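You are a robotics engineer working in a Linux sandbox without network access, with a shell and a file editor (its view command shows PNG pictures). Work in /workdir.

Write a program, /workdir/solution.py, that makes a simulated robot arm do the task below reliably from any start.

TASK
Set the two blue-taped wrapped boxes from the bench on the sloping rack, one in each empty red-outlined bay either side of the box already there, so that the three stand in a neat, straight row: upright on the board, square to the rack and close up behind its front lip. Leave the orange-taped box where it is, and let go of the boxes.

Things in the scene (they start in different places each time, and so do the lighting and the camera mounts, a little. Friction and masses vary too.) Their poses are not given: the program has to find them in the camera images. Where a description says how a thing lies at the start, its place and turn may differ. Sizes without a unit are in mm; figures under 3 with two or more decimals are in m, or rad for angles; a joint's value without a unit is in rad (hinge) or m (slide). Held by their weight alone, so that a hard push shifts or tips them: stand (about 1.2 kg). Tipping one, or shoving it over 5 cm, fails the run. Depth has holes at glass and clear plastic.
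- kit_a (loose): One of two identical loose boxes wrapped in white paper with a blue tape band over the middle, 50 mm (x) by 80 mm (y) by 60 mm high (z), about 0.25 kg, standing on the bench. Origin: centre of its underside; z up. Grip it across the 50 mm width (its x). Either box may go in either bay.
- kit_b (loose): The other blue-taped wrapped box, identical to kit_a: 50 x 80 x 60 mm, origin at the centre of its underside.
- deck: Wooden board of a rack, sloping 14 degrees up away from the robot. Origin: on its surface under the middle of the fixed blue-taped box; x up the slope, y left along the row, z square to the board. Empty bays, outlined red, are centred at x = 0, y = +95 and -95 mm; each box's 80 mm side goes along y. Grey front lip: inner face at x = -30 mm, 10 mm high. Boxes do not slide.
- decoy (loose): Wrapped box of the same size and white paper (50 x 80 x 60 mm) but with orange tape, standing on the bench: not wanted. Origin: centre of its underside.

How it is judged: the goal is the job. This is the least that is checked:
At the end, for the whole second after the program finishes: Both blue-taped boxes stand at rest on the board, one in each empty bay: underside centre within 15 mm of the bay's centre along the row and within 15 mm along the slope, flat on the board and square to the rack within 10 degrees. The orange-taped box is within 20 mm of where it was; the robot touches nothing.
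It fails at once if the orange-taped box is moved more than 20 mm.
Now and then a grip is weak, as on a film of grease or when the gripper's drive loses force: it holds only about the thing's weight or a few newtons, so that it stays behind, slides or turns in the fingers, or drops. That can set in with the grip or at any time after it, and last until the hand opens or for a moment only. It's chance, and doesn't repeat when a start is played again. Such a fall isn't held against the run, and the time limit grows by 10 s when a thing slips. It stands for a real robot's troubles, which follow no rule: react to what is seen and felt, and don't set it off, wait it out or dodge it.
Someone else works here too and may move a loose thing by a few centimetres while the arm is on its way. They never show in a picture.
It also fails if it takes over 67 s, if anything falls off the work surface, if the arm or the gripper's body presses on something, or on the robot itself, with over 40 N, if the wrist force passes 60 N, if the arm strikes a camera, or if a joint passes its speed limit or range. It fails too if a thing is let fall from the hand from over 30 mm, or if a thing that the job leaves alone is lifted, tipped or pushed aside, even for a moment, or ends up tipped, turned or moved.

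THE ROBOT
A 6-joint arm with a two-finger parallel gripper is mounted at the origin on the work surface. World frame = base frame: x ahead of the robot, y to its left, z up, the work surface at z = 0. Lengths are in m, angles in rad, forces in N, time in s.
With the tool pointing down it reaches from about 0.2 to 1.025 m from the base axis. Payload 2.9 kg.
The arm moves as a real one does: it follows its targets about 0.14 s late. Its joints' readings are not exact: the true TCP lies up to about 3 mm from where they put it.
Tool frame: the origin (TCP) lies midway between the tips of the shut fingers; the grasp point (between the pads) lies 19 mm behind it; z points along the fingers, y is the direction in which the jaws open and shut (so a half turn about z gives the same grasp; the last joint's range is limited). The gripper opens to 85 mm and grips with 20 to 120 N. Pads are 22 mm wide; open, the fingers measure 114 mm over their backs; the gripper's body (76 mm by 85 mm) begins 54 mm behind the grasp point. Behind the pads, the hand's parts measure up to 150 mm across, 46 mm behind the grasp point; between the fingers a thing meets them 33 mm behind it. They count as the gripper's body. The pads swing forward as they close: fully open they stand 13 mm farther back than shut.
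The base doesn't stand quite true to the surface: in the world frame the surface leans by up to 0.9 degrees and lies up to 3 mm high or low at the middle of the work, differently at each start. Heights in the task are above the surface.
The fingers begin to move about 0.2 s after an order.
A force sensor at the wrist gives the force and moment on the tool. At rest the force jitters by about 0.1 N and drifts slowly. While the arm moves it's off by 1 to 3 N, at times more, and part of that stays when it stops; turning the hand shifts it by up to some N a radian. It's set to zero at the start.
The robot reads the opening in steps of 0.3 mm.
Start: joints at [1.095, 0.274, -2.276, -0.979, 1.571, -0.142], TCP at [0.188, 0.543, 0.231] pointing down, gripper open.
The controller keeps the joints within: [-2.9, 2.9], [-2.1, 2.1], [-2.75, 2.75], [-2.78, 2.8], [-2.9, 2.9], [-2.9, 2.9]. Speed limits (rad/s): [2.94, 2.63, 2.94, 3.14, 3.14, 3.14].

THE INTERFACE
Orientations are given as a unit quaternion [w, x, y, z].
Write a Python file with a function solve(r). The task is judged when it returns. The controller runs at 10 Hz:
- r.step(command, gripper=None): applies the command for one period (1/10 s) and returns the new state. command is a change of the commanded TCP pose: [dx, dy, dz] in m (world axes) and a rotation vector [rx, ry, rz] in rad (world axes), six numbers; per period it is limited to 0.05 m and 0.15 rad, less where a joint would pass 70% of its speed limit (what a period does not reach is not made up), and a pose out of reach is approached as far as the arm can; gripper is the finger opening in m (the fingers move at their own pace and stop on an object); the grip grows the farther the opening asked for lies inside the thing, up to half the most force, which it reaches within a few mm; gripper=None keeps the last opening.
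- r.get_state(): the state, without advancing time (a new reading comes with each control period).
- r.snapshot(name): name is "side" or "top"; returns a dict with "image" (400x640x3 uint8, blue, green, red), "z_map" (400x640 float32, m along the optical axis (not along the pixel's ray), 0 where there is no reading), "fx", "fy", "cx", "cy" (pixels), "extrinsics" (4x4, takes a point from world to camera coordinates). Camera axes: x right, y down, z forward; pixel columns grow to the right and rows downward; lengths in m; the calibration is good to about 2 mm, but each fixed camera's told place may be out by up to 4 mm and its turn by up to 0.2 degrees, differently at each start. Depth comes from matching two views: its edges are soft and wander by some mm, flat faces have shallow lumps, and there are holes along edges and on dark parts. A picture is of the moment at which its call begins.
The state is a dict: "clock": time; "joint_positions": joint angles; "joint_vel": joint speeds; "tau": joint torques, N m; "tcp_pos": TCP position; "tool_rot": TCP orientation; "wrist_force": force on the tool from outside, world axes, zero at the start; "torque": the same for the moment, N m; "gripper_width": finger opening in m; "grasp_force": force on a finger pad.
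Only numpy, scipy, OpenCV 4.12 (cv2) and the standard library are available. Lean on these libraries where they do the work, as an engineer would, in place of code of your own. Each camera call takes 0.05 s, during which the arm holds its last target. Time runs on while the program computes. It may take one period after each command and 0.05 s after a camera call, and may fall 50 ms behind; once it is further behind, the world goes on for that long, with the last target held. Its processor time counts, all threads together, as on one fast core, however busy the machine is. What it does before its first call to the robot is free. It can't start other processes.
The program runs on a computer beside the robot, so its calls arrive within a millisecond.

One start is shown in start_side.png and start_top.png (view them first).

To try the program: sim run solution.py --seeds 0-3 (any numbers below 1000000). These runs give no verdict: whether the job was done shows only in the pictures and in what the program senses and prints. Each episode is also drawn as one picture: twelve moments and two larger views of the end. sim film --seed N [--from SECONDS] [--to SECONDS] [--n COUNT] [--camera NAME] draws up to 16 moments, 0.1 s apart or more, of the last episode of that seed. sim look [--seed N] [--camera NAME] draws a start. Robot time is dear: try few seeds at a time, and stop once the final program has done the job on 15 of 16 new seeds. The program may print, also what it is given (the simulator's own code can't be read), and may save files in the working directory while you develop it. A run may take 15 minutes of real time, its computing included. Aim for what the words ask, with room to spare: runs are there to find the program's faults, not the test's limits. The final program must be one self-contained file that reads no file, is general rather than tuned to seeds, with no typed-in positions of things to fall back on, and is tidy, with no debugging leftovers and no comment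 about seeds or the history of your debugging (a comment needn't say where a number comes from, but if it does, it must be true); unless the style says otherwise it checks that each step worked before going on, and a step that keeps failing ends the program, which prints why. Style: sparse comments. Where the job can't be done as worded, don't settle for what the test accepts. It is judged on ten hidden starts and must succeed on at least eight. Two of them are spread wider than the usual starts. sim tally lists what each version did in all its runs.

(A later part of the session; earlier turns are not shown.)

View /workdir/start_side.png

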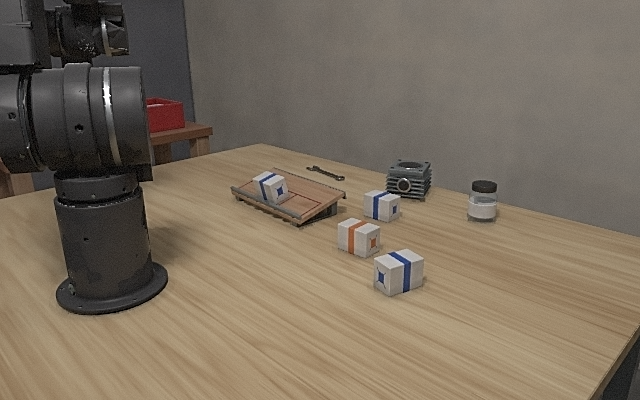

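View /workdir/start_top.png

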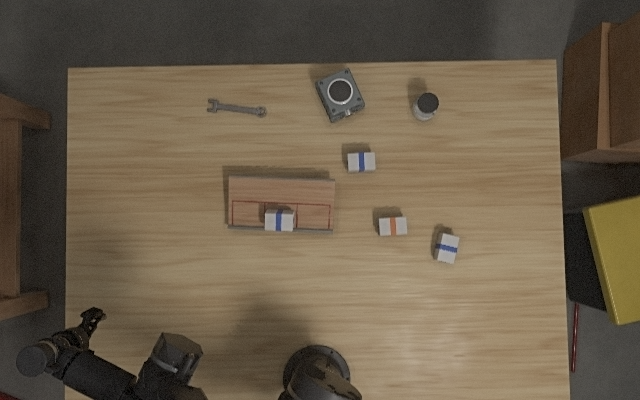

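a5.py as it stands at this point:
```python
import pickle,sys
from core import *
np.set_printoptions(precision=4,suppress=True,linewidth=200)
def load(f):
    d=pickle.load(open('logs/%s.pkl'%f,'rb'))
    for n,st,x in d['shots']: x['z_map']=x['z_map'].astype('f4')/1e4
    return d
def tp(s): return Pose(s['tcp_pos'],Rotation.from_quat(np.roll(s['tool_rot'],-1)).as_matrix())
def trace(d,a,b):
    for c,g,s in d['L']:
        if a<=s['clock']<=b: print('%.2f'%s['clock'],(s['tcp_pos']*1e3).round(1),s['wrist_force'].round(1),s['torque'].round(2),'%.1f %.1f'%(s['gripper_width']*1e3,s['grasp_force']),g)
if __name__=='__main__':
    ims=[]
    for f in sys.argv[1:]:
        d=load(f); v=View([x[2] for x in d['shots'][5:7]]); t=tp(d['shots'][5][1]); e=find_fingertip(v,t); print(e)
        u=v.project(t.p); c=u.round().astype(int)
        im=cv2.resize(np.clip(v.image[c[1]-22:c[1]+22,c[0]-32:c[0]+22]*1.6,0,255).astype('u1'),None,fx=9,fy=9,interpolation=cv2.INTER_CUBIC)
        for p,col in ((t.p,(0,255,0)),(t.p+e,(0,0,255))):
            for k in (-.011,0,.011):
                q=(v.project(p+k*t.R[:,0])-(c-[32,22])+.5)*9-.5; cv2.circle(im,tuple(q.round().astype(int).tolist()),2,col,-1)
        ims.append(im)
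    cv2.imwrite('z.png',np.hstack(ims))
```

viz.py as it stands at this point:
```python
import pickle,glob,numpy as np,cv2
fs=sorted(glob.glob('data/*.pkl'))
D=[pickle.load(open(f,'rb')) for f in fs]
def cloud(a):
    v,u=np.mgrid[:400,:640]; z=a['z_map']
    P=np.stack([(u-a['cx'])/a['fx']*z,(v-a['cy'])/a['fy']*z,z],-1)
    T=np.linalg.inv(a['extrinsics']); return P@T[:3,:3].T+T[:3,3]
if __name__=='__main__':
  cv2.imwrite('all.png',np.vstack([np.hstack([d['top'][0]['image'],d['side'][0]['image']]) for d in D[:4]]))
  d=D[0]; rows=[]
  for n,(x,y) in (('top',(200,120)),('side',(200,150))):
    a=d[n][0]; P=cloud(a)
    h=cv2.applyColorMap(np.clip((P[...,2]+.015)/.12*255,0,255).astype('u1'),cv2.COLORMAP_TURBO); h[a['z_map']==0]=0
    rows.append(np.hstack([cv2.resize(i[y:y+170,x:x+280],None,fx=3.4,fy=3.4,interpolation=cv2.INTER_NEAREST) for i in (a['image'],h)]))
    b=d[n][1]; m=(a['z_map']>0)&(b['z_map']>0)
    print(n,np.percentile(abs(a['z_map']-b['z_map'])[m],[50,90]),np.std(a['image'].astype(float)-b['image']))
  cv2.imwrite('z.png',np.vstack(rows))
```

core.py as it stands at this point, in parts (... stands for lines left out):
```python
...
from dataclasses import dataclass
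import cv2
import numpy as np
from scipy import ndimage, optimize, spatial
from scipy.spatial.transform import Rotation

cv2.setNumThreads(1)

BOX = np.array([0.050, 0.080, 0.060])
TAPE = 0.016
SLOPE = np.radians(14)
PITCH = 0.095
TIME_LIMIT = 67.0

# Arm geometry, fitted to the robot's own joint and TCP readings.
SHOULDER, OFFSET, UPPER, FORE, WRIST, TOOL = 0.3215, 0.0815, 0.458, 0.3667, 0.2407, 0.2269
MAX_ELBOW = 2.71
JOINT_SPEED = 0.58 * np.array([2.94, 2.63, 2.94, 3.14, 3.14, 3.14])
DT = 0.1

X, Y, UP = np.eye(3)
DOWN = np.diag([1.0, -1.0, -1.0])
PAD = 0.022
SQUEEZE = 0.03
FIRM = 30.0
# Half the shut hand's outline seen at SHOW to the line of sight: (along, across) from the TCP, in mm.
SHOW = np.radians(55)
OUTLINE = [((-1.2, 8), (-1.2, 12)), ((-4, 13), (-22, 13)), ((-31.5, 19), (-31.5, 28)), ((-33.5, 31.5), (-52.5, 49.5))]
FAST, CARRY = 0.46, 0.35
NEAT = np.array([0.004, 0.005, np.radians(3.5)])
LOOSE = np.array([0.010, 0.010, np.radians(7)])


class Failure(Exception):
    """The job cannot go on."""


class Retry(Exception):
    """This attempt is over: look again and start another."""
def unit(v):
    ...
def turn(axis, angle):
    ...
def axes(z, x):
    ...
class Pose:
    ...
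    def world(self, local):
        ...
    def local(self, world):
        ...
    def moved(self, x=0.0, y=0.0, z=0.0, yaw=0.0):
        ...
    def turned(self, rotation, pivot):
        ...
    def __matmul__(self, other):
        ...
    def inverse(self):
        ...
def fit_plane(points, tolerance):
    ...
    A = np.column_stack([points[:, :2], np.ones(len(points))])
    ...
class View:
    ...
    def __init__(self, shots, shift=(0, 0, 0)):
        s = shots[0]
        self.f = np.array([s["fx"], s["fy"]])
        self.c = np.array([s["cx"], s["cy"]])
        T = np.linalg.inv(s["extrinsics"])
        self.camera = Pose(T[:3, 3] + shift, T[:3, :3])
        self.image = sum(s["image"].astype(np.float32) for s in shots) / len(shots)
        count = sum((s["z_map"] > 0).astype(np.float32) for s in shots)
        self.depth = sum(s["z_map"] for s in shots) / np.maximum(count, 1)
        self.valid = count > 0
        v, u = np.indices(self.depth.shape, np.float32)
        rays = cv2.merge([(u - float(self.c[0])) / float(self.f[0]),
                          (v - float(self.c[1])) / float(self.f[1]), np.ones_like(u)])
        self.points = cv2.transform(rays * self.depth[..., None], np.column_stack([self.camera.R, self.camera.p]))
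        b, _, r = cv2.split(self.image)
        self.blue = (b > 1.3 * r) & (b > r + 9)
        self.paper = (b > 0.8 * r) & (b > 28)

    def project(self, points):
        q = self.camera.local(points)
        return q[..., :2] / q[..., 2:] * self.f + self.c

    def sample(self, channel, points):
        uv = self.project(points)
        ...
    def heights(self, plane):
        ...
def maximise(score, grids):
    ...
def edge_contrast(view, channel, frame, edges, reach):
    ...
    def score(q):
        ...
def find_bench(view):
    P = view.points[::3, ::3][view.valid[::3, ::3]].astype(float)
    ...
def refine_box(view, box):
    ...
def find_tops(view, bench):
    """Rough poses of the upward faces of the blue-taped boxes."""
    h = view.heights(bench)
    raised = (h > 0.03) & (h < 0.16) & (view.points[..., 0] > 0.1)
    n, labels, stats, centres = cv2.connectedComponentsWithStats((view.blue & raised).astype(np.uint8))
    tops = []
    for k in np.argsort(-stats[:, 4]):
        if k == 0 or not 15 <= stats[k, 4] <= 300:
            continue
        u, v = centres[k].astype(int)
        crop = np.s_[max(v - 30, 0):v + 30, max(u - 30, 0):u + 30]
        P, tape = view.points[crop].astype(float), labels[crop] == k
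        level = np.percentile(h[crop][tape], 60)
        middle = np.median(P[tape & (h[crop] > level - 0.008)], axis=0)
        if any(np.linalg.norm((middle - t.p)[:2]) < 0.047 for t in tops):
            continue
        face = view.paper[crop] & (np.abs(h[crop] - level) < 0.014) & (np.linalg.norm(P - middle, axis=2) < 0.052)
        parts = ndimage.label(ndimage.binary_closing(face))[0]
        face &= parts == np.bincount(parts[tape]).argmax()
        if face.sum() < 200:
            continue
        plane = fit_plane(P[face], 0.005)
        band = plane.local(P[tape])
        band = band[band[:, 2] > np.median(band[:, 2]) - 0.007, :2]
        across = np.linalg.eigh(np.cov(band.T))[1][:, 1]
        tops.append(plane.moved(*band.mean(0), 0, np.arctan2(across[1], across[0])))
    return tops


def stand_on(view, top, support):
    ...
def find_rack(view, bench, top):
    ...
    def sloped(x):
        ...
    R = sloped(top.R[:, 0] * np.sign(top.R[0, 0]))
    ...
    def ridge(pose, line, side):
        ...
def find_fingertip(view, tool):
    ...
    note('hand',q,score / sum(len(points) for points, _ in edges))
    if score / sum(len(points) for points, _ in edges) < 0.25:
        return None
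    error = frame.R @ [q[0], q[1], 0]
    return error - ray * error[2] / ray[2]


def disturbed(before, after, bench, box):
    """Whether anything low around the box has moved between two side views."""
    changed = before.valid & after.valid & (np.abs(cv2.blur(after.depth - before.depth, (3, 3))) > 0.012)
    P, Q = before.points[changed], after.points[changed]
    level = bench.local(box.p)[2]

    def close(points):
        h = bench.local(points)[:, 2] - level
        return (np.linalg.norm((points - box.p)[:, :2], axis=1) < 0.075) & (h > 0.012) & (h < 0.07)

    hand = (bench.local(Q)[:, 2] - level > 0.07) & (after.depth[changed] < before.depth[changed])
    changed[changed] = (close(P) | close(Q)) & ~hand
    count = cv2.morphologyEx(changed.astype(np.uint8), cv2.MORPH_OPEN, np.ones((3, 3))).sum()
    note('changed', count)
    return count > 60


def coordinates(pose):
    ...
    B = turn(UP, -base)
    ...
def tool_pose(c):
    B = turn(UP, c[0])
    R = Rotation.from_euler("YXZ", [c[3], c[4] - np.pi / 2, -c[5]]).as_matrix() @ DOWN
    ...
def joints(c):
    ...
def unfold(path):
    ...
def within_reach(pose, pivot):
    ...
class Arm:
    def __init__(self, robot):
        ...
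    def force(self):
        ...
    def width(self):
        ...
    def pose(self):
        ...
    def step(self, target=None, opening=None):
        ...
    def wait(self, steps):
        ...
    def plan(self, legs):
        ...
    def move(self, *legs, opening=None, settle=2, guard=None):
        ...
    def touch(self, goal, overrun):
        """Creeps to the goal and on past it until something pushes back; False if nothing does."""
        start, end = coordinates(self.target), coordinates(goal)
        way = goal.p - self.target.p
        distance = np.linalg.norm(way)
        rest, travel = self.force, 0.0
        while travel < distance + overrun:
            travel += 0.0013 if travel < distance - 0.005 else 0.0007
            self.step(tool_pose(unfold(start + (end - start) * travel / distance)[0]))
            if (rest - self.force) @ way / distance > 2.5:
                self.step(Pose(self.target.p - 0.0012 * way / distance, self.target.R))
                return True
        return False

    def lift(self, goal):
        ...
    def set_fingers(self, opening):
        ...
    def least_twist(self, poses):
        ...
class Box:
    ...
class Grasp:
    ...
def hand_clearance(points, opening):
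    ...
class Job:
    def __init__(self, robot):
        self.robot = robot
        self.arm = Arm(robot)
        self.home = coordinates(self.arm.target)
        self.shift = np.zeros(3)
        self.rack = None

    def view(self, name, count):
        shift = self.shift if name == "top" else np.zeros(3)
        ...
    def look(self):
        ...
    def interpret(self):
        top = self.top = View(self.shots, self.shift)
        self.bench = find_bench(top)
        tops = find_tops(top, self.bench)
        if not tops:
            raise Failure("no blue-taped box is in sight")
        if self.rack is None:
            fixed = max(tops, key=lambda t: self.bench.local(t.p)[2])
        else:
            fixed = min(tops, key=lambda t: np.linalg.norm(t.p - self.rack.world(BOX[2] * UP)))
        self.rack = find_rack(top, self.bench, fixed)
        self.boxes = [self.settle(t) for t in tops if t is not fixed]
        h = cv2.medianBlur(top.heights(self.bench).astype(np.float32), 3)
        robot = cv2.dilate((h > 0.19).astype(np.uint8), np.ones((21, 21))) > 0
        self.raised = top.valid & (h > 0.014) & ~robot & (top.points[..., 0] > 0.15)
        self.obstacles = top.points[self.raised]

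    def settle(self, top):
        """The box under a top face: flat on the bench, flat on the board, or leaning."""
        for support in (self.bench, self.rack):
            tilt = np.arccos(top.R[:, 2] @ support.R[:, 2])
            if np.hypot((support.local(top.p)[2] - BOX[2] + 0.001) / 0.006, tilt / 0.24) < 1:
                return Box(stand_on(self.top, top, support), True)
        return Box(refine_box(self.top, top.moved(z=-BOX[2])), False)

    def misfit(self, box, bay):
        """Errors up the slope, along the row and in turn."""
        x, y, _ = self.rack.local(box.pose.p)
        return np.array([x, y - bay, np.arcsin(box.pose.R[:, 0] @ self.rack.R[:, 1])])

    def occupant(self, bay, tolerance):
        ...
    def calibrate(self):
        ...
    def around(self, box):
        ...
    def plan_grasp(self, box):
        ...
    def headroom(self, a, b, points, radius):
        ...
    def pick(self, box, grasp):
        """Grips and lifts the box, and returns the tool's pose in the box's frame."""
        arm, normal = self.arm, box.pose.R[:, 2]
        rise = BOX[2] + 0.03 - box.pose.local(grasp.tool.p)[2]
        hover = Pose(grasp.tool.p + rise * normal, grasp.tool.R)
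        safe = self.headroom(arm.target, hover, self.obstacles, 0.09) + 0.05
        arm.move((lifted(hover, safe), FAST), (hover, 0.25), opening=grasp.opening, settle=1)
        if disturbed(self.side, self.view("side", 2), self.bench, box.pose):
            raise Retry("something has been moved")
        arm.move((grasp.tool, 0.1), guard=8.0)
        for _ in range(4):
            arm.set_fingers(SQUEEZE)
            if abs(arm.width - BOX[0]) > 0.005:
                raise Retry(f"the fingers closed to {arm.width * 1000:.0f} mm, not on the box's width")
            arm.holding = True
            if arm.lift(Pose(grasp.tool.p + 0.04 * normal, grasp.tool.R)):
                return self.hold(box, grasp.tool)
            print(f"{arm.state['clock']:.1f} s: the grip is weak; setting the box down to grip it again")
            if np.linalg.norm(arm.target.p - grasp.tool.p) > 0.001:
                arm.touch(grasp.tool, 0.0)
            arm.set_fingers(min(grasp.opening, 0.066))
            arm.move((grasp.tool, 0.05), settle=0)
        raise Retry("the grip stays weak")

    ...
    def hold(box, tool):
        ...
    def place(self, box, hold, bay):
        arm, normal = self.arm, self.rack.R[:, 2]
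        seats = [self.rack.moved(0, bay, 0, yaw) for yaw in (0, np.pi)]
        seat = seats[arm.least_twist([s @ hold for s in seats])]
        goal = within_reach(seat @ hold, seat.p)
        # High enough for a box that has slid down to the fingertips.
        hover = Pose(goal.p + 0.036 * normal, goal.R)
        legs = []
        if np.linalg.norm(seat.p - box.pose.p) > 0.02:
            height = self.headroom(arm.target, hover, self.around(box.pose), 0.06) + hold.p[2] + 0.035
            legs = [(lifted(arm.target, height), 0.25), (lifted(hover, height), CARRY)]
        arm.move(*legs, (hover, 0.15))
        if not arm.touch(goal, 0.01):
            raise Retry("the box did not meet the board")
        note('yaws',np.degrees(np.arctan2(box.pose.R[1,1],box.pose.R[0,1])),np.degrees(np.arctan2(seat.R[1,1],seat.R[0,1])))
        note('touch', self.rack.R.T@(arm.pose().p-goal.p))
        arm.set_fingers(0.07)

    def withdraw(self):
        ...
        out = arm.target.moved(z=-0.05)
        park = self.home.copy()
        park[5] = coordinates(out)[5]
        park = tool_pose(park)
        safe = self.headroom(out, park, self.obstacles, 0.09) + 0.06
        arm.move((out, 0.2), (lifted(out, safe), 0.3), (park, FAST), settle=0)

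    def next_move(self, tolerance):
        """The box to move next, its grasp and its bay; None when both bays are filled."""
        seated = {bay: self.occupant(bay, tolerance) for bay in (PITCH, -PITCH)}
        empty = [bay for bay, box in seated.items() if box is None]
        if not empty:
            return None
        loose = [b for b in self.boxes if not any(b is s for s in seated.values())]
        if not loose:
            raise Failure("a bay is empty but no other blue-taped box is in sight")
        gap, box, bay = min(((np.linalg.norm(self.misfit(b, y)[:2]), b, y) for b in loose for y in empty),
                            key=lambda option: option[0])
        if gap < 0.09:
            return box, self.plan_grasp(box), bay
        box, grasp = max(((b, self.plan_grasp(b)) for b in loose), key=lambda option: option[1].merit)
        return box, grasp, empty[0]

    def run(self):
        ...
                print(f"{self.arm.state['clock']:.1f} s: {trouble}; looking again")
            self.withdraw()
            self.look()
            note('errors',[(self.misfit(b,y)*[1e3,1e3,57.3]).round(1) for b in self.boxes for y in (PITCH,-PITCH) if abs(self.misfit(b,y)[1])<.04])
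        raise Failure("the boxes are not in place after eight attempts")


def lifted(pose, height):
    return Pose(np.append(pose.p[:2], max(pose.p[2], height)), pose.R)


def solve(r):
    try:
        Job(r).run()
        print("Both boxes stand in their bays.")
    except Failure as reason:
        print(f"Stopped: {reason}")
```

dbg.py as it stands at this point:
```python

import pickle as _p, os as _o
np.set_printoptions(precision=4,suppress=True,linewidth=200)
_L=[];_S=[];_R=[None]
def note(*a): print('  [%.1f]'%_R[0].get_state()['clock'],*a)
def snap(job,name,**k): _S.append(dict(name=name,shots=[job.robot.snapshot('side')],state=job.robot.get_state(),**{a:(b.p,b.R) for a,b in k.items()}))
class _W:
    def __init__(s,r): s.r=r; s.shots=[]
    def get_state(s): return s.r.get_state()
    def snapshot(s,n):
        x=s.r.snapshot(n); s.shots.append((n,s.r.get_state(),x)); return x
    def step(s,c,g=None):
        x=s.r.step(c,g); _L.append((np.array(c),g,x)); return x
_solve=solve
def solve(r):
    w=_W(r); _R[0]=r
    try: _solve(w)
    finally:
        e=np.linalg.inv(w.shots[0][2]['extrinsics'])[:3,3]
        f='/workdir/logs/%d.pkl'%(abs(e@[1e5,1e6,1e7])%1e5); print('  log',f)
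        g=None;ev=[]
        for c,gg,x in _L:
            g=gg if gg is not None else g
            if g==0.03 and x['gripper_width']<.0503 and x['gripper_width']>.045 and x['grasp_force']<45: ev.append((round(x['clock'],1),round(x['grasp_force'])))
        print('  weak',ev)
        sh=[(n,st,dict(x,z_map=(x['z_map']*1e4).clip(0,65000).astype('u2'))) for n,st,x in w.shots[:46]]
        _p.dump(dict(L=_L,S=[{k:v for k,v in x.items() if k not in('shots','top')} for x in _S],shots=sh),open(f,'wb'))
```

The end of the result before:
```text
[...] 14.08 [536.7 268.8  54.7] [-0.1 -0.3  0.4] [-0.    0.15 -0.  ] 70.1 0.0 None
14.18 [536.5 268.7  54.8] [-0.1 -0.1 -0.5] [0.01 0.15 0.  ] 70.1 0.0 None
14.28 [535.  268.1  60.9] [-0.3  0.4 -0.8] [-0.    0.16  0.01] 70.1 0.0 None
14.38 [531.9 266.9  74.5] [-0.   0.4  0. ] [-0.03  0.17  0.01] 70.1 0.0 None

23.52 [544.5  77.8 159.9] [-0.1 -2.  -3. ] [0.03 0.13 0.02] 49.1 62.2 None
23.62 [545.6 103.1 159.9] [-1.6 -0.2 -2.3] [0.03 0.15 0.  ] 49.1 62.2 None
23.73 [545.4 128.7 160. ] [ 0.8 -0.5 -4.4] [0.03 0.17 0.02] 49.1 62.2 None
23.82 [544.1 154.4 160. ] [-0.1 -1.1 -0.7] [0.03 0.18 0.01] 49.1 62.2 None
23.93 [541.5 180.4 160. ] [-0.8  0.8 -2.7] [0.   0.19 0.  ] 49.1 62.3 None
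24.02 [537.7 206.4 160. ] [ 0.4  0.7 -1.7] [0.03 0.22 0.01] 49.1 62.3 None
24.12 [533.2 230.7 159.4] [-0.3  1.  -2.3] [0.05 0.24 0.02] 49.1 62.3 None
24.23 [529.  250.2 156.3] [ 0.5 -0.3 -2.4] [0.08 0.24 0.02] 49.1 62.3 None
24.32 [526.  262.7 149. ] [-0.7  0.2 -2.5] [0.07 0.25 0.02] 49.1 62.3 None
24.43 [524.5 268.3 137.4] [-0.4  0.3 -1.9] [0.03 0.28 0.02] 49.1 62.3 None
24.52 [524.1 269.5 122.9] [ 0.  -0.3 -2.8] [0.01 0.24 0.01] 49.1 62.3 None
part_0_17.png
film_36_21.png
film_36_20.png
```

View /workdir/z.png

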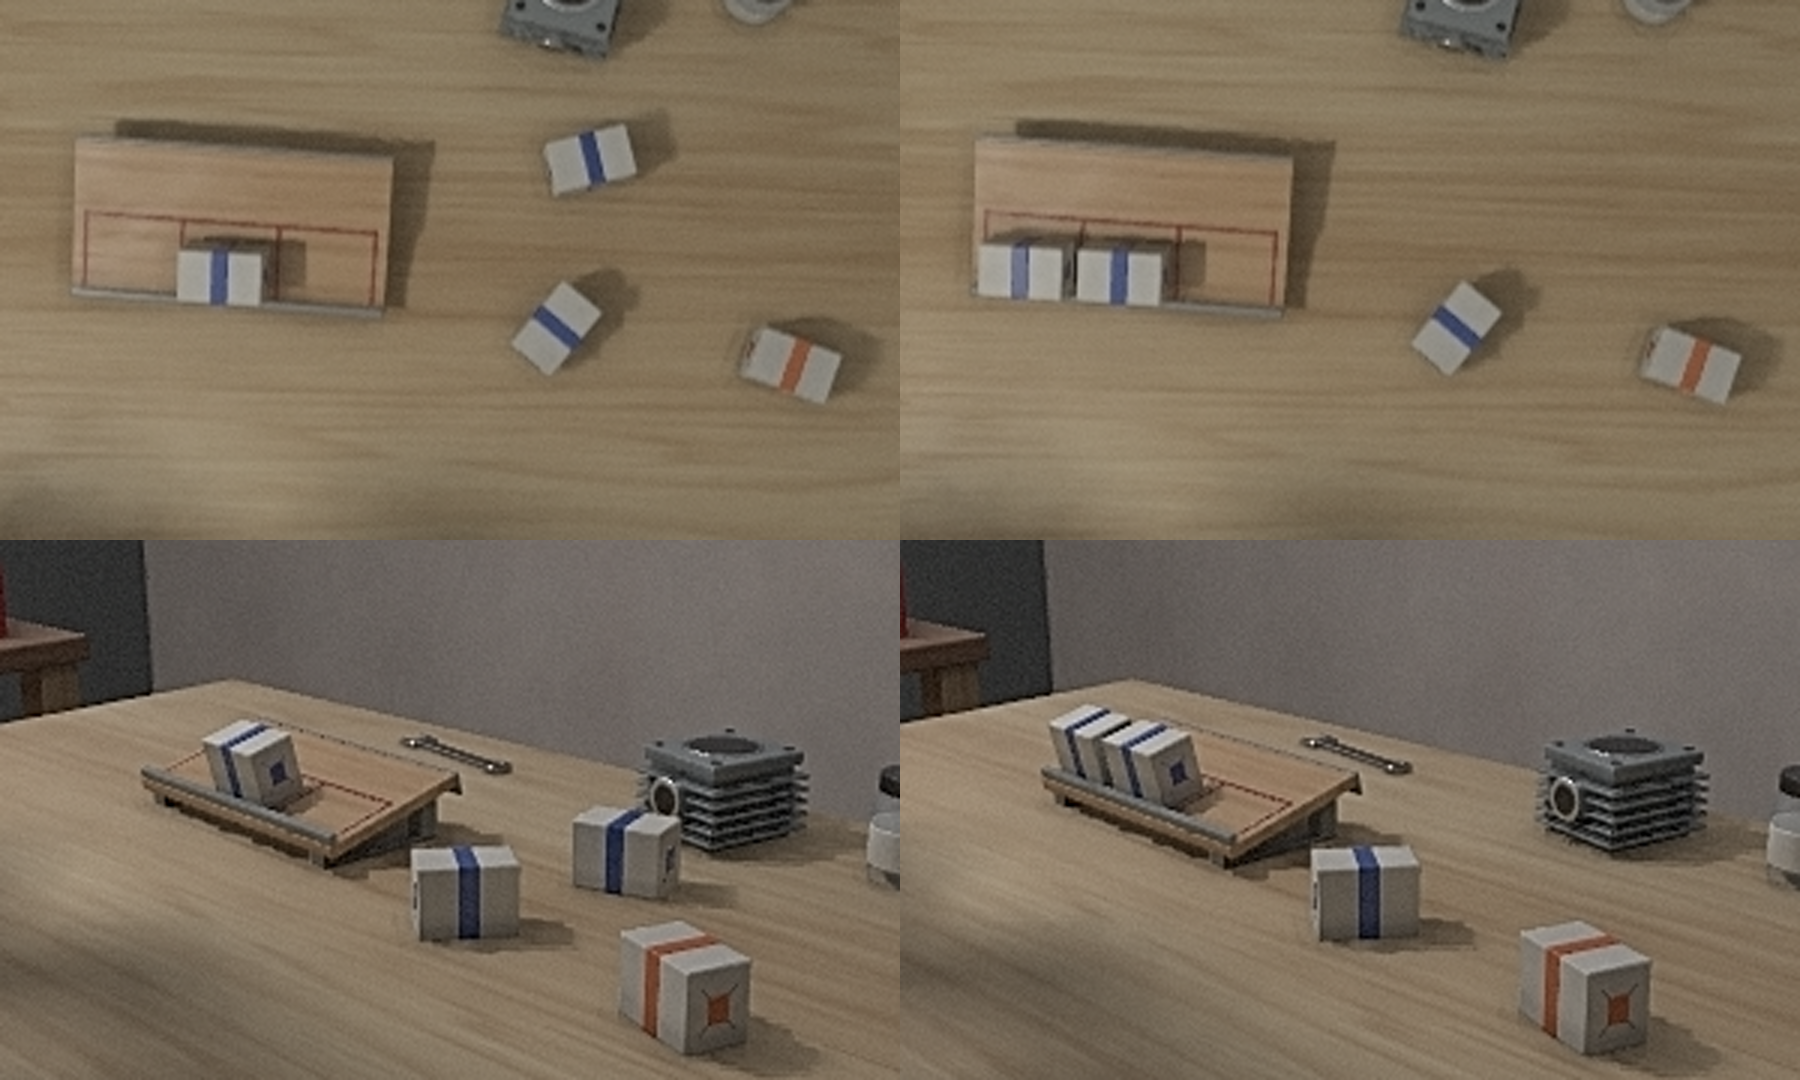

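```bash
cd /workdir; cat > a8.py <<'E'
from a5 import *
import glob,core
from viz import D
core.note=lambda *a:None
sets=[d['top'][:2] for d in D]
ims=[]
for f in sorted(glob.glob('logs/*.pkl')):
    d=load(f[5:-4]); sets.append([x[2] for x in d['shots'] if x[0]=='top'][-3:])
    sd=[x for x in d['shots'] if x[0]=='side']
for sh in sets:
    v=View(sh); b=find_bench(v); h=v.heights(b); B,G,R=cv2.split(v.image)
    t=np.log((B+10)/(R+10)); th=cv2.morphologyEx(cv2.blur(t,(2,2)),cv2.MORPH_TOPHAT,np.ones((11,11)))
    m=(th>.12)&(t>0.03)&(h>.03)&(h<.16)&(v.points[...,0]>.1)
    n,L,S,C=cv2.connectedComponentsWithStats(m.astype('u1')); o=[]
    for k in range(1,n):
        if S[k,4]>12:
            ring=ndimage.binary_dilation(L==k,iterations=7)&~ndimage.binary_dilation(L==k,iterations=3)&(abs(h-np.median(h[L==k]))<.008)
            o.append('%d t%.2f th%.2f p%.2f B%d'%(S[k,4],np.median(t[L==k]),np.median(th[L==k]),np.median(t[ring]),np.median(B[ring])))
    print(o,'wood %.2f %.2f'%tuple(np.percentile(t[(abs(h)<.005)&v.valid],[50,99])))
d=load(74304); sd=[x[2] for x in d['shots'] if x[0]=='side']; print(len(sd))
a,b=View(sd[5:7]),View(sd[7:9]); ch=a.valid&b.valid&(abs(cv2.blur(b.depth-a.depth,(3,3)))>.012)
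im=b.image.astype('u1'); im2=im.copy(); im2[ch]=(0,0,255)
cv2.imwrite('z.png',cv2.resize(np.hstack([im[100:260,300:480],im2[100:260,300:480]]),None,fx=5,fy=5,interpolation=0))
E
python3 a8.py 2>&1 | grep -v -i warn
```

View /workdir/z.png

```text
['130 t0.35 th0.37 p-0.06 B159', '124 t0.32 th0.39 p-0.07 B145', '114 t0.41 th0.45 p-0.07 B151'] wood -0.37 -0.29
['132 t0.36 th0.42 p-0.08 B135', '141 t0.37 th0.41 p-0.08 B152', '115 t0.35 th0.40 p-0.08 B108'] wood -0.39 -0.32
['111 t0.35 th0.38 p-0.06 B143', '124 t0.45 th0.40 p-0.06 B139', '115 t0.35 th0.40 p-0.06 B135'] wood -0.39 -0.25
['118 t0.41 th0.45 p-0.07 B112', '124 t0.41 th0.42 p-0.07 B124', '116 t0.37 th0.41 p-0.07 B112'] wood -0.38 -0.32
['111 t0.34 th0.35 p-0.07 B143', '131 t0.40 th0.39 p-0.07 B138', '110 t0.34 th0.38 p-0.06 B149'] wood -0.40 -0.31
['119 t0.37 th0.40 p-0.09 B141', '125 t0.36 th0.42 p-0.09 B129', '114 t0.37 th0.41 p-0.09 B128'] wood -0.37 -0.25
['120 t0.38 th0.47 p-0.12 B144', '135 t0.42 th0.47 p-0.12 B144', '124 t0.35 th0.45 p-0.12 B146'] wood -0.39 -0.28
['117 t0.29 th0.36 p-0.12 B141', '109 t0.29 th0.40 p-0.12 B107', '105 t0.24 th0.35 p-0.12 B100'] wood -0.37 -0.28
['115 t0.35 th0.41 p-0.07 B141', '128 t0.46 th0.47 p-0.08 B119', '111 t0.38 th0.41 p-0.08 B132'] wood -0.38 -0.25
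['116 t0.27 th0.31 p-0.09 B131', '110 t0.30 th0.38 p-0.09 B117', '104 t0.27 th0.34 p-0.10 B120'] wood -0.37 -0.28
['142 t0.48 th0.44 p-0.06 B134', '122 t0.32 th0.34 p-0.06 B151', '117 t0.36 th0.37 p-0.06 B149'] wood -0.36 -0.26
['134 t0.33 th0.35 p-0.07 B137', '114 t0.31 th0.35 p-0.06 B152', '113 t0.27 th0.31 p-0.06 B155'] wood -0.38 -0.29
['128 t0.45 th0.42 p-0.07 B136', '120 t0.41 th0.38 p-0.07 B148', '119 t0.37 th0.40 p-0.07 B144'] wood -0.36 -0.27
['106 t0.33 th0.36 p-0.07 B133', '117 t0.29 th0.30 p-0.07 B148', '110 t0.30 th0.34 p-0.07 B134'] wood -0.34 -0.24
['125 t0.40 th0.48 p-0.09 B134', '150 t0.48 th0.49 p-0.10 B92', '118 t0.47 th0.52 p-0.08 B142'] wood -0.40 -0.33
['95 t0.34 th0.41 p-0.08 B126', '109 t0.30 th0.35 p-0.09 B113', '93 t0.31 th0.36 p-0.08 B124'] wood -0.37 -0.31
['117 t0.37 th0.39 p-0.04 B135', '126 t0.49 th0.43 p-0.04 B139', '87 t0.19 th0.24 p-0.07 B140'] wood -0.36 -0.25
['98 t0.28 th0.35 p-0.11 B123', '104 t0.24 th0.32 p-0.12 B116', '105 t0.35 th0.44 p-0.10 B115'] wood -0.39 -0.32
['137 t0.43 th0.40 p-0.04 B139', '123 t0.42 th0.45 p-0.04 B137', '119 t0.46 th0.47 p-0.04 B132'] wood -0.35 -0.27
['133 t0.43 th0.48 p-0.10 B117', '111 t0.31 th0.38 p-0.10 B130', '116 t0.40 th0.44 p-0.10 B121'] wood -0.39 -0.27
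['119 t0.33 th0.34 p-0.10 B133', '113 t0.38 th0.45 p-0.09 B122', '88 t0.21 th0.29 p-0.11 B121'] wood -0.40 -0.31
['95 t0.27 th0.34 p-0.10 B150', '112 t0.26 th0.31 p-0.11 B133', '93 t0.26 th0.33 p-0.10 B150'] wood -0.35 -0.28
['108 t0.29 th0.37 p-0.09 B113', '110 t0.32 th0.38 p-0.09 B113', '109 t0.32 th0.39 p-0.09 B118'] wood -0.37 -0.31
['132 t0.44 th0.44 p-0.04 B135', '132 t0.49 th0.44 p-0.03 B139', '122 t0.47 th0.46 p-0.03 B143'] wood -0.36 -0.26
['153 t0.54 th0.51 p-0.09 B93', '153 t0.54 th0.54 p-0.09 B91', '155 t0.55 th0.56 p-0.09 B94'] wood -0.40 -0.33
['129 t0.34 th0.44 p-0.07 B133', '129 t0.41 th0.40 p-0.07 B136', '127 t0.34 th0.39 p-0.07 B140'] wood -0.36 -0.27
['134 t0.37 th0.39 p-0.06 B138', '130 t0.36 th0.40 p-0.06 B137', '134 t0.35 th0.36 p-0.06 B140'] wood -0.38 -0.29
['133 t0.48 th0.45 p-0.06 B138', '141 t0.48 th0.46 p-0.06 B134', '137 t0.48 th0.48 p-0.06 B133'] wood -0.36 -0.26
['104 t0.24 th0.32 p-0.12 B115', '106 t0.24 th0.32 p-0.12 B116', '107 t0.22 th0.31 p-0.11 B117'] wood -0.39 -0.32
['86 t0.16 th0.19 p-0.06 B155', '115 t0.28 th0.30 p-0.07 B148', '111 t0.30 th0.34 p-0.07 B134'] wood -0.34 -0.24
10
```

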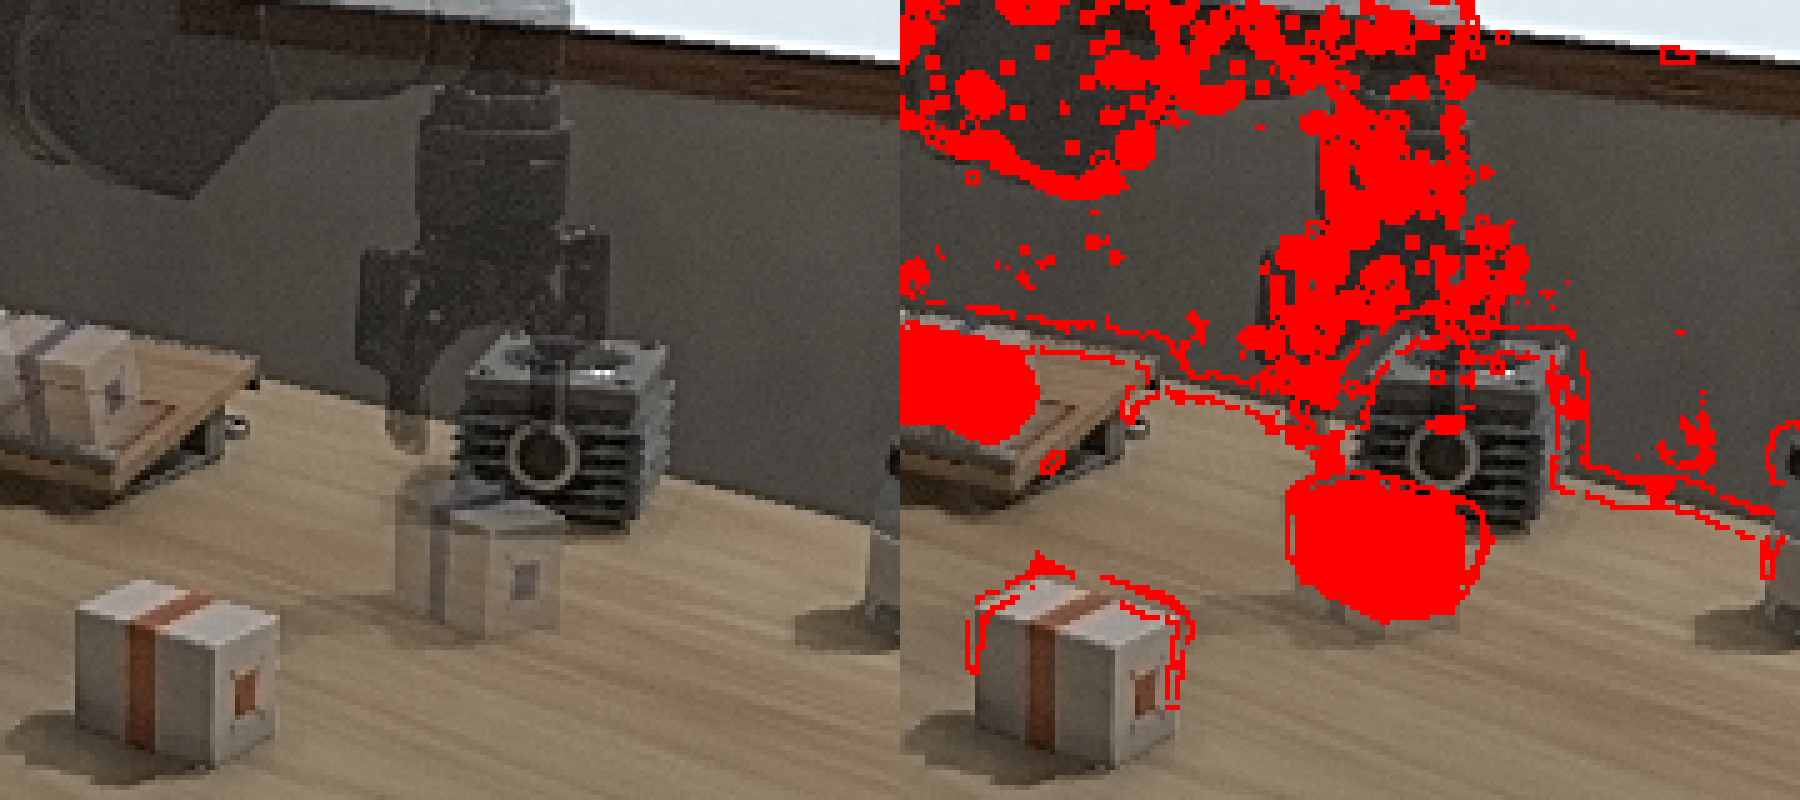

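```bash
cd /workdir; python3 - <<'E'
s=open('core.py').read()
def between(a,b,new):
    global s
    i=s.index(a); j=s.index(b,i); s=s[:i]+new+s[j:]
def rep(a,b):
    global s
    assert s.count(a)==1,(a,s.count(a)); s=s.replace(a,b)
between("        b, _, r = cv2.split(self.image)","    def project",'''        b, _, r = cv2.split(self.image)
        self.tint = np.log((b + 10) / (r + 10))
        self.paper = (self.tint > -0.22) & (b > 28)

''')
rep("    n, labels, stats, centres = cv2.connectedComponentsWithStats((view.blue & raised).astype(np.uint8))",
'''    # Glare pales the tape, so it is told by being bluer than the paper beside it.
    bluer = cv2.morphologyEx(cv2.blur(view.tint, (2, 2)), cv2.MORPH_TOPHAT, np.ones((13, 13)))
    blue = (bluer > 0.09) & (view.tint > 0.02)
    _, labels, stats, centres = cv2.connectedComponentsWithStats((blue & raised).astype(np.uint8))''')
rep("not 15 <= stats[k, 4] <= 300","not 35 <= stats[k, 4] <= 350")
rep("        if face.sum() < 200:\n","        red = view.image[crop][..., 2]\n        if face.sum() < 200 or np.median(red[face]) < 1.1 * np.median(red[tape]):\n")
rep('''        across = np.linalg.eigh(np.cov(band.T))[1][:, 1]
        tops.append(plane.moved(*band.mean(0), 0, np.arctan2(across[1], across[0])))
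''','''        spread, directions = np.linalg.eigh(np.cov(band.T))
        if spread[1] > 2.5 * spread[0]:
            tops.append(plane.moved(*band.mean(0), 0, np.arctan2(directions[1, 1], directions[0, 1])))
''')
rep('''def disturbed(before, after, bench, box):
    """Whether anything low around the box has moved between two side views."""
    changed = before.valid & after.valid & (np.abs(cv2.blur(after.depth - before.depth, (3, 3))) > 0.012)
''','''def changed_pixels(before, after, bench, box):
    """How many pixels of low things around the box differ in depth between two side views."""
    both = before.valid & after.valid
    changed = both & (np.abs(cv2.blur((after.depth - before.depth) * both, (3, 3))) > 0.011)
''')
rep("    return count > 60\n","    return count\n")
rep('''        if disturbed(self.side, self.view("side", 2), self.bench, box.pose):
            raise''','''        if changed_pixels(self.side, self.view("side", 2), self.bench, box.pose) > 50 * 2 ** self.alarms:
            self.alarms += 1
            raise''')
rep("        arm.move((grasp.tool, 0.1), guard=8.0)\n","        self.alarms = 0\n        arm.move((grasp.tool, 0.1), guard=8.0)\n")
rep("        self.rack = None\n","        self.rack = None\n        self.trim = 0.0\n        self.alarms = 0\n")
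rep("self.rack.moved(0, bay, 0, yaw)","self.rack.moved(self.trim, bay, 0, yaw)")
rep("FIRM = 30.0","FIRM = 45.0")
rep("NEAT = np.array([0.004, 0.005,","NEAT = np.array([0.004, 0.006,")
between("            if (rest - self.force) @ way","    def lift",'''            if pushed():
                self.step(Pose(self.target.p - 0.0012 * way / distance, self.target.R))
                if pushed():
                    return True
        return False

''')
rep("        rest, travel = self.force, 0.0\n","""        rest, travel = self.force, 0.0

        def pushed():
            return (rest - self.force) @ way / distance > 2.5

""")
rep("        self.boxes = [self.settle(t) for t in tops if t is not fixed]\n","        self.boxes = [box for box in (self.settle(t) for t in tops if t is not fixed) if box]\n")
between('        """The box under a top face: flat on the bench','    def misfit','''        """The box under a top face, flat on its support or leaning; None if it lies on its side."""
        x, y, _ = self.rack.local(top.p)
        on_board = -0.03 < x < 0.12 and abs(y) < 0.155
        support = self.rack if on_board else self.bench
        tilt = np.arccos(min(top.R[:, 2] @ support.R[:, 2], 1))
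        # Soft depth edges make a top face read about a millimetre low.
        excess = support.local(top.p)[2] + 0.001 - BOX[2]
        if np.hypot(excess / 0.006, tilt / 0.24) < 1:
            return Box(stand_on(self.top, top, support), True)
        if excess < -0.006:
            return None
        return Box(refine_box(self.top, top.moved(z=-BOX[2])), False)

''')
between("    def next_move","def lifted",'''    def is_free(self, bay, box):
        """Whether nothing but this box stands in the bay."""
        x, y, z = self.rack.local(self.around(box.pose)).T
        return np.sum((np.abs(x) < BOX[0] / 2) & (np.abs(y - bay) < BOX[1] / 2) & (z > 0.025)) < 15

    def next_move(self, tolerance):
        """The box to move next, its grasp and its bay; None when both bays are filled."""
        seated = {bay: self.occupant(bay, tolerance) for bay in BAYS}
        empty = [bay for bay, box in seated.items() if box is None]
        if not empty:
            return None
        loose = [b for b in self.boxes if not any(b is s for s in seated.values())]
        if not loose:
            raise Failure("a bay is unfilled but no other upright blue-taped box is in sight")
        moves = []
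        for box in loose:
            grasp = self.plan_grasp(box)
            bays = [bay for bay in empty if self.is_free(bay, box)]
            own = [bay for bay in bays if np.linalg.norm(self.misfit(box, bay)[:2]) < PITCH]
            if bays and grasp.clearance > -0.002:
                moves.append((bool(own), grasp.merit, (box, grasp, (own or bays)[0])))
        if not moves:
            raise Failure("there is no free bay, or no room for the fingers beside the box")
        return max(moves, key=lambda move: move[:2])[2]

    def learn(self, bay):
        """Corrects the aim along the slope if the box just set down is out of line or on the lip."""
        for box in self.boxes:
            x, y, _ = self.misfit(box, bay)
            if np.hypot(x, y) < 0.025 and (abs(x) > NEAT[0] or not box.level):
                self.trim = np.clip(self.trim + (-0.7 * x if box.level else 0.003), -0.004, 0.007)

    def run(self):
        self.look()
        self.calibrate()
        attempts = 0
        while move := self.next_move(LOOSE if self.arm.state["clock"] > LAST_TIDYING else NEAT):
            attempts += 1
            if attempts > 7:
                raise Failure("the boxes are not in place after seven attempts")
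            box, grasp, bay = move
            note('move',box.pose.p,box.level,box.pose.local(grasp.tool.p),grasp.opening,round(grasp.clearance,3),bay,self.shift)
            placed = False
            try:
                self.place(box, self.pick(box, grasp), bay)
                placed = True
            except Retry as trouble:
                print(f"{self.arm.state['clock']:.1f} s: {trouble}; looking again")
            self.withdraw()
            self.look()
            if placed:
                self.learn(bay)
        for bay in BAYS:
            x, y, yaw = self.misfit(self.occupant(bay, LOOSE), bay)
            print(f"bay at {bay * 1000:+.0f} mm: box off by {x * 1000:+.1f} mm up the slope, "
                  f"{y * 1000:+.1f} mm along the row, {np.degrees(yaw):+.1f} degrees")


''')
rep('''        Job(r).run()
        print("Both boxes stand in their bays.")
''','''        Job(r).run()
''')
rep("TIME_LIMIT = 67.0\n","BAYS = (PITCH, -PITCH)\n")
rep("LOOSE = np.array([0.010, 0.010, np.radians(7)])\n","LOOSE = np.array([0.010, 0.010, np.radians(7)])\nLAST_TIDYING = 51.0\n")
rep("NEAT = ","# A box outside NEAT is set down again; after LAST_TIDYING there is time only for one outside LOOSE.\nNEAT = ")
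s=s.replace("        snap(self,'over',hold=hold)\n","")
import re
s=re.sub(r" *note\('yaws'.*\n","",s)
open('core.py','w').write(s)
s=open('dbg.py').read()
s=s.replace("print('  weak',ev)","print('  weak',ev[:8],len(ev))")
open('dbg.py','w').write(s)
E
cat > a9.py <<'E'
from a5 import *
import glob,core
from viz import D
core.note=lambda *a:None
sets=[(d['top'][:2],d['top'][:2]) for d in D]
for f in sorted(glob.glob('logs/*.pkl')):
    d=load(f[5:-4]); t=[x[2] for x in d['shots'] if x[0]=='top']; sets.append((t[:3],t[-3:]))
for a,b in sets:
    j=Job.__new__(Job); j.shift=np.zeros(3); j.rack=None
    j.shots=a; j.interpret(); o=[x.level for x in j.boxes]; j.shots=b; j.interpret()
    print(o,[x.level for x in j.boxes],[j.occupant(y,NEAT) is not None for y in BAYS],[[bool(j.is_free(y,x)) for y in BAYS] for x in j.boxes])
E
python3 a9.py | sort | uniq -c
# reach test: park a box near the base, then do the job; also hover at a too-near rack pose
cat > near.py <<'E'
_run=Job.run
def run(self):
    self.look(); self.calibrate()
    box,grasp,bay=self.next_move(NEAT); hold=self.pick(box,grasp); real=self.rack; arm=self.arm
    for r in (.45,.41):
        seat=Pose(np.array([r,.03,.04]),turn(Y,-SLOPE)); c=[(seat.moved(yaw=y)@hold) for y in (0,np.pi)]; g=within_reach(c[arm.least_twist(c)],seat.p)
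        arm.move((lifted(arm.target,.16),.25),(lifted(g,.16),.3),(g,.15),settle=4); note('air',r,arm.state['joint_positions'],arm.force,arm.pose().p-g.p,arm.state['tau'])
    p=np.array([.35,-.10,0]); p[2]-=self.bench.local(p)[2]
    self.rack=Pose(p,self.bench.R).moved(yaw=.5); arm.move((lifted(arm.target,.12),.2)); self.place(box,hold,0.0); self.rack=real
    self.withdraw(); self.calibrate=lambda:None; _run(self)
Job.run=run
E
rm logs/*; cat core.py dbg.py near.py > dev2.py; sim run dev2.py --seeds 14;  cat core.py dbg.py > dev.py; sim run dev.py --seeds 17
```

```text
     21 [True, True] [True, True] [False, False] [[True, True], [True, True]]
      1 [True, True] [True, True] [True, False] [[False, True], [True, True]]
      3 [True, True] [True, True] [True, True] [[False, True], [True, False]]
      4 [True, True] [True, True] [True, True] [[True, False], [False, True]]
      1 [True] [True] [False, False] [[True, True]]
seed 14: ran (54.15 s, 0.55 s of it while the program computed)
  peaks (forces smoothed over 0.04 s; joint_speed as a share of its limit): {'wrist_N': 39.52, 'joint_speed': 0.48}
  printed:
      [3.1] hand [-0.0027  0.0036] 0.9794031026070578
      [4.6] changed 0
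    7.1 s: the grip is weak; setting the box down to grip it again
      [15.6] air 0.45 [-0.1333  0.8554 -2.6987 -1.996   1.6031 -1.7011] [ 0.2246  0.1171 -1.9467] [ 0.0005 -0.0001  0.0023] [ 15.8038   1.5818  12.3337 -13.151    2.6395   1.853 ]
      [17.7] air 0.41 [-0.1476  0.6548 -2.6834 -1.5939  1.6078 -1.7137] [ 0.0076  0.4265 -2.1402] [0.0007 0.0006 0.0006] [-15.1951 -31.7313 -14.8691 -12.8201   2.2465  -1.8516]
      [21.7] touch [0.0004 0.0001 0.0127]
      [25.1] move [ 0.3555 -0.1032 -0.0067] True [-0.    0.    0.02] 0.078 0.032 0.095 [ 0.0034 -0.0031  0.    ]
      [27.4] changed 0
      [35.8] touch [0.0006 0.0007 0.0046]
      [38.6] move [ 0.6747 -0.191  -0.004 ] True [-0.   -0.    0.02] 0.078 0.058 -0.095 [ 0.0034 -0.0031  0.    ]
      [41.5] changed 9
      [49.7] touch [ 0.0008  0.0003 -0.0002]
    bay at +95 mm: box off by -1.2 mm up the slope, +1.2 mm along the row, +1.1 degrees
    bay at -95 mm: box off by -1.1 mm up the slope, +0.3 mm along the row, +0.1 degrees
      log /workdir/logs/74304.pkl
      weak [(7.1, 35), (7.2, 33), (7.3, 33), (7.4, 33), (7.5, 33), (7.6, 33), (7.7, 33), (7.8, 33)] 35
seed 14 drawn, picture: /workdir/pics/film_37_14.png
1 run
seed 17: ran (32.81 s, 0.46 s of it while the program computed)
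  peaks (forces smoothed over 0.04 s; joint_speed as a share of its limit): {'wrist_N': 16.31, 'joint_speed': 0.39}
  printed:
      [2.9] hand [-0.0035  0.0062] 0.7523715621546695
      [3.0] move [ 0.4809 -0.1494 -0.0058] True [ 0.   -0.    0.02] 0.078 0.093 0.095 [ 0.0058 -0.0041  0.    ]
      [5.4] changed 12
      [14.5] touch [ 0.0008  0.0003 -0.0001]
      [17.2] move [ 0.6475 -0.1806 -0.0059] True [0.   0.   0.02] 0.078 0.037 -0.095 [ 0.0058 -0.0041  0.    ]
      [20.1] changed 0
      [28.5] touch [ 0.0007  0.0002 -0.0014]
    bay at +95 mm: box off by -1.8 mm up the slope, +2.2 mm along the row, -0.6 degrees
    bay at -95 mm: box off by -1.4 mm up the slope, +0.1 mm along the row, -0.5 degrees
      log /workdir/logs/97545.pkl
      weak [] 0
seed 17 drawn, picture: /workdir/pics/film_38_17.png
1 run
```

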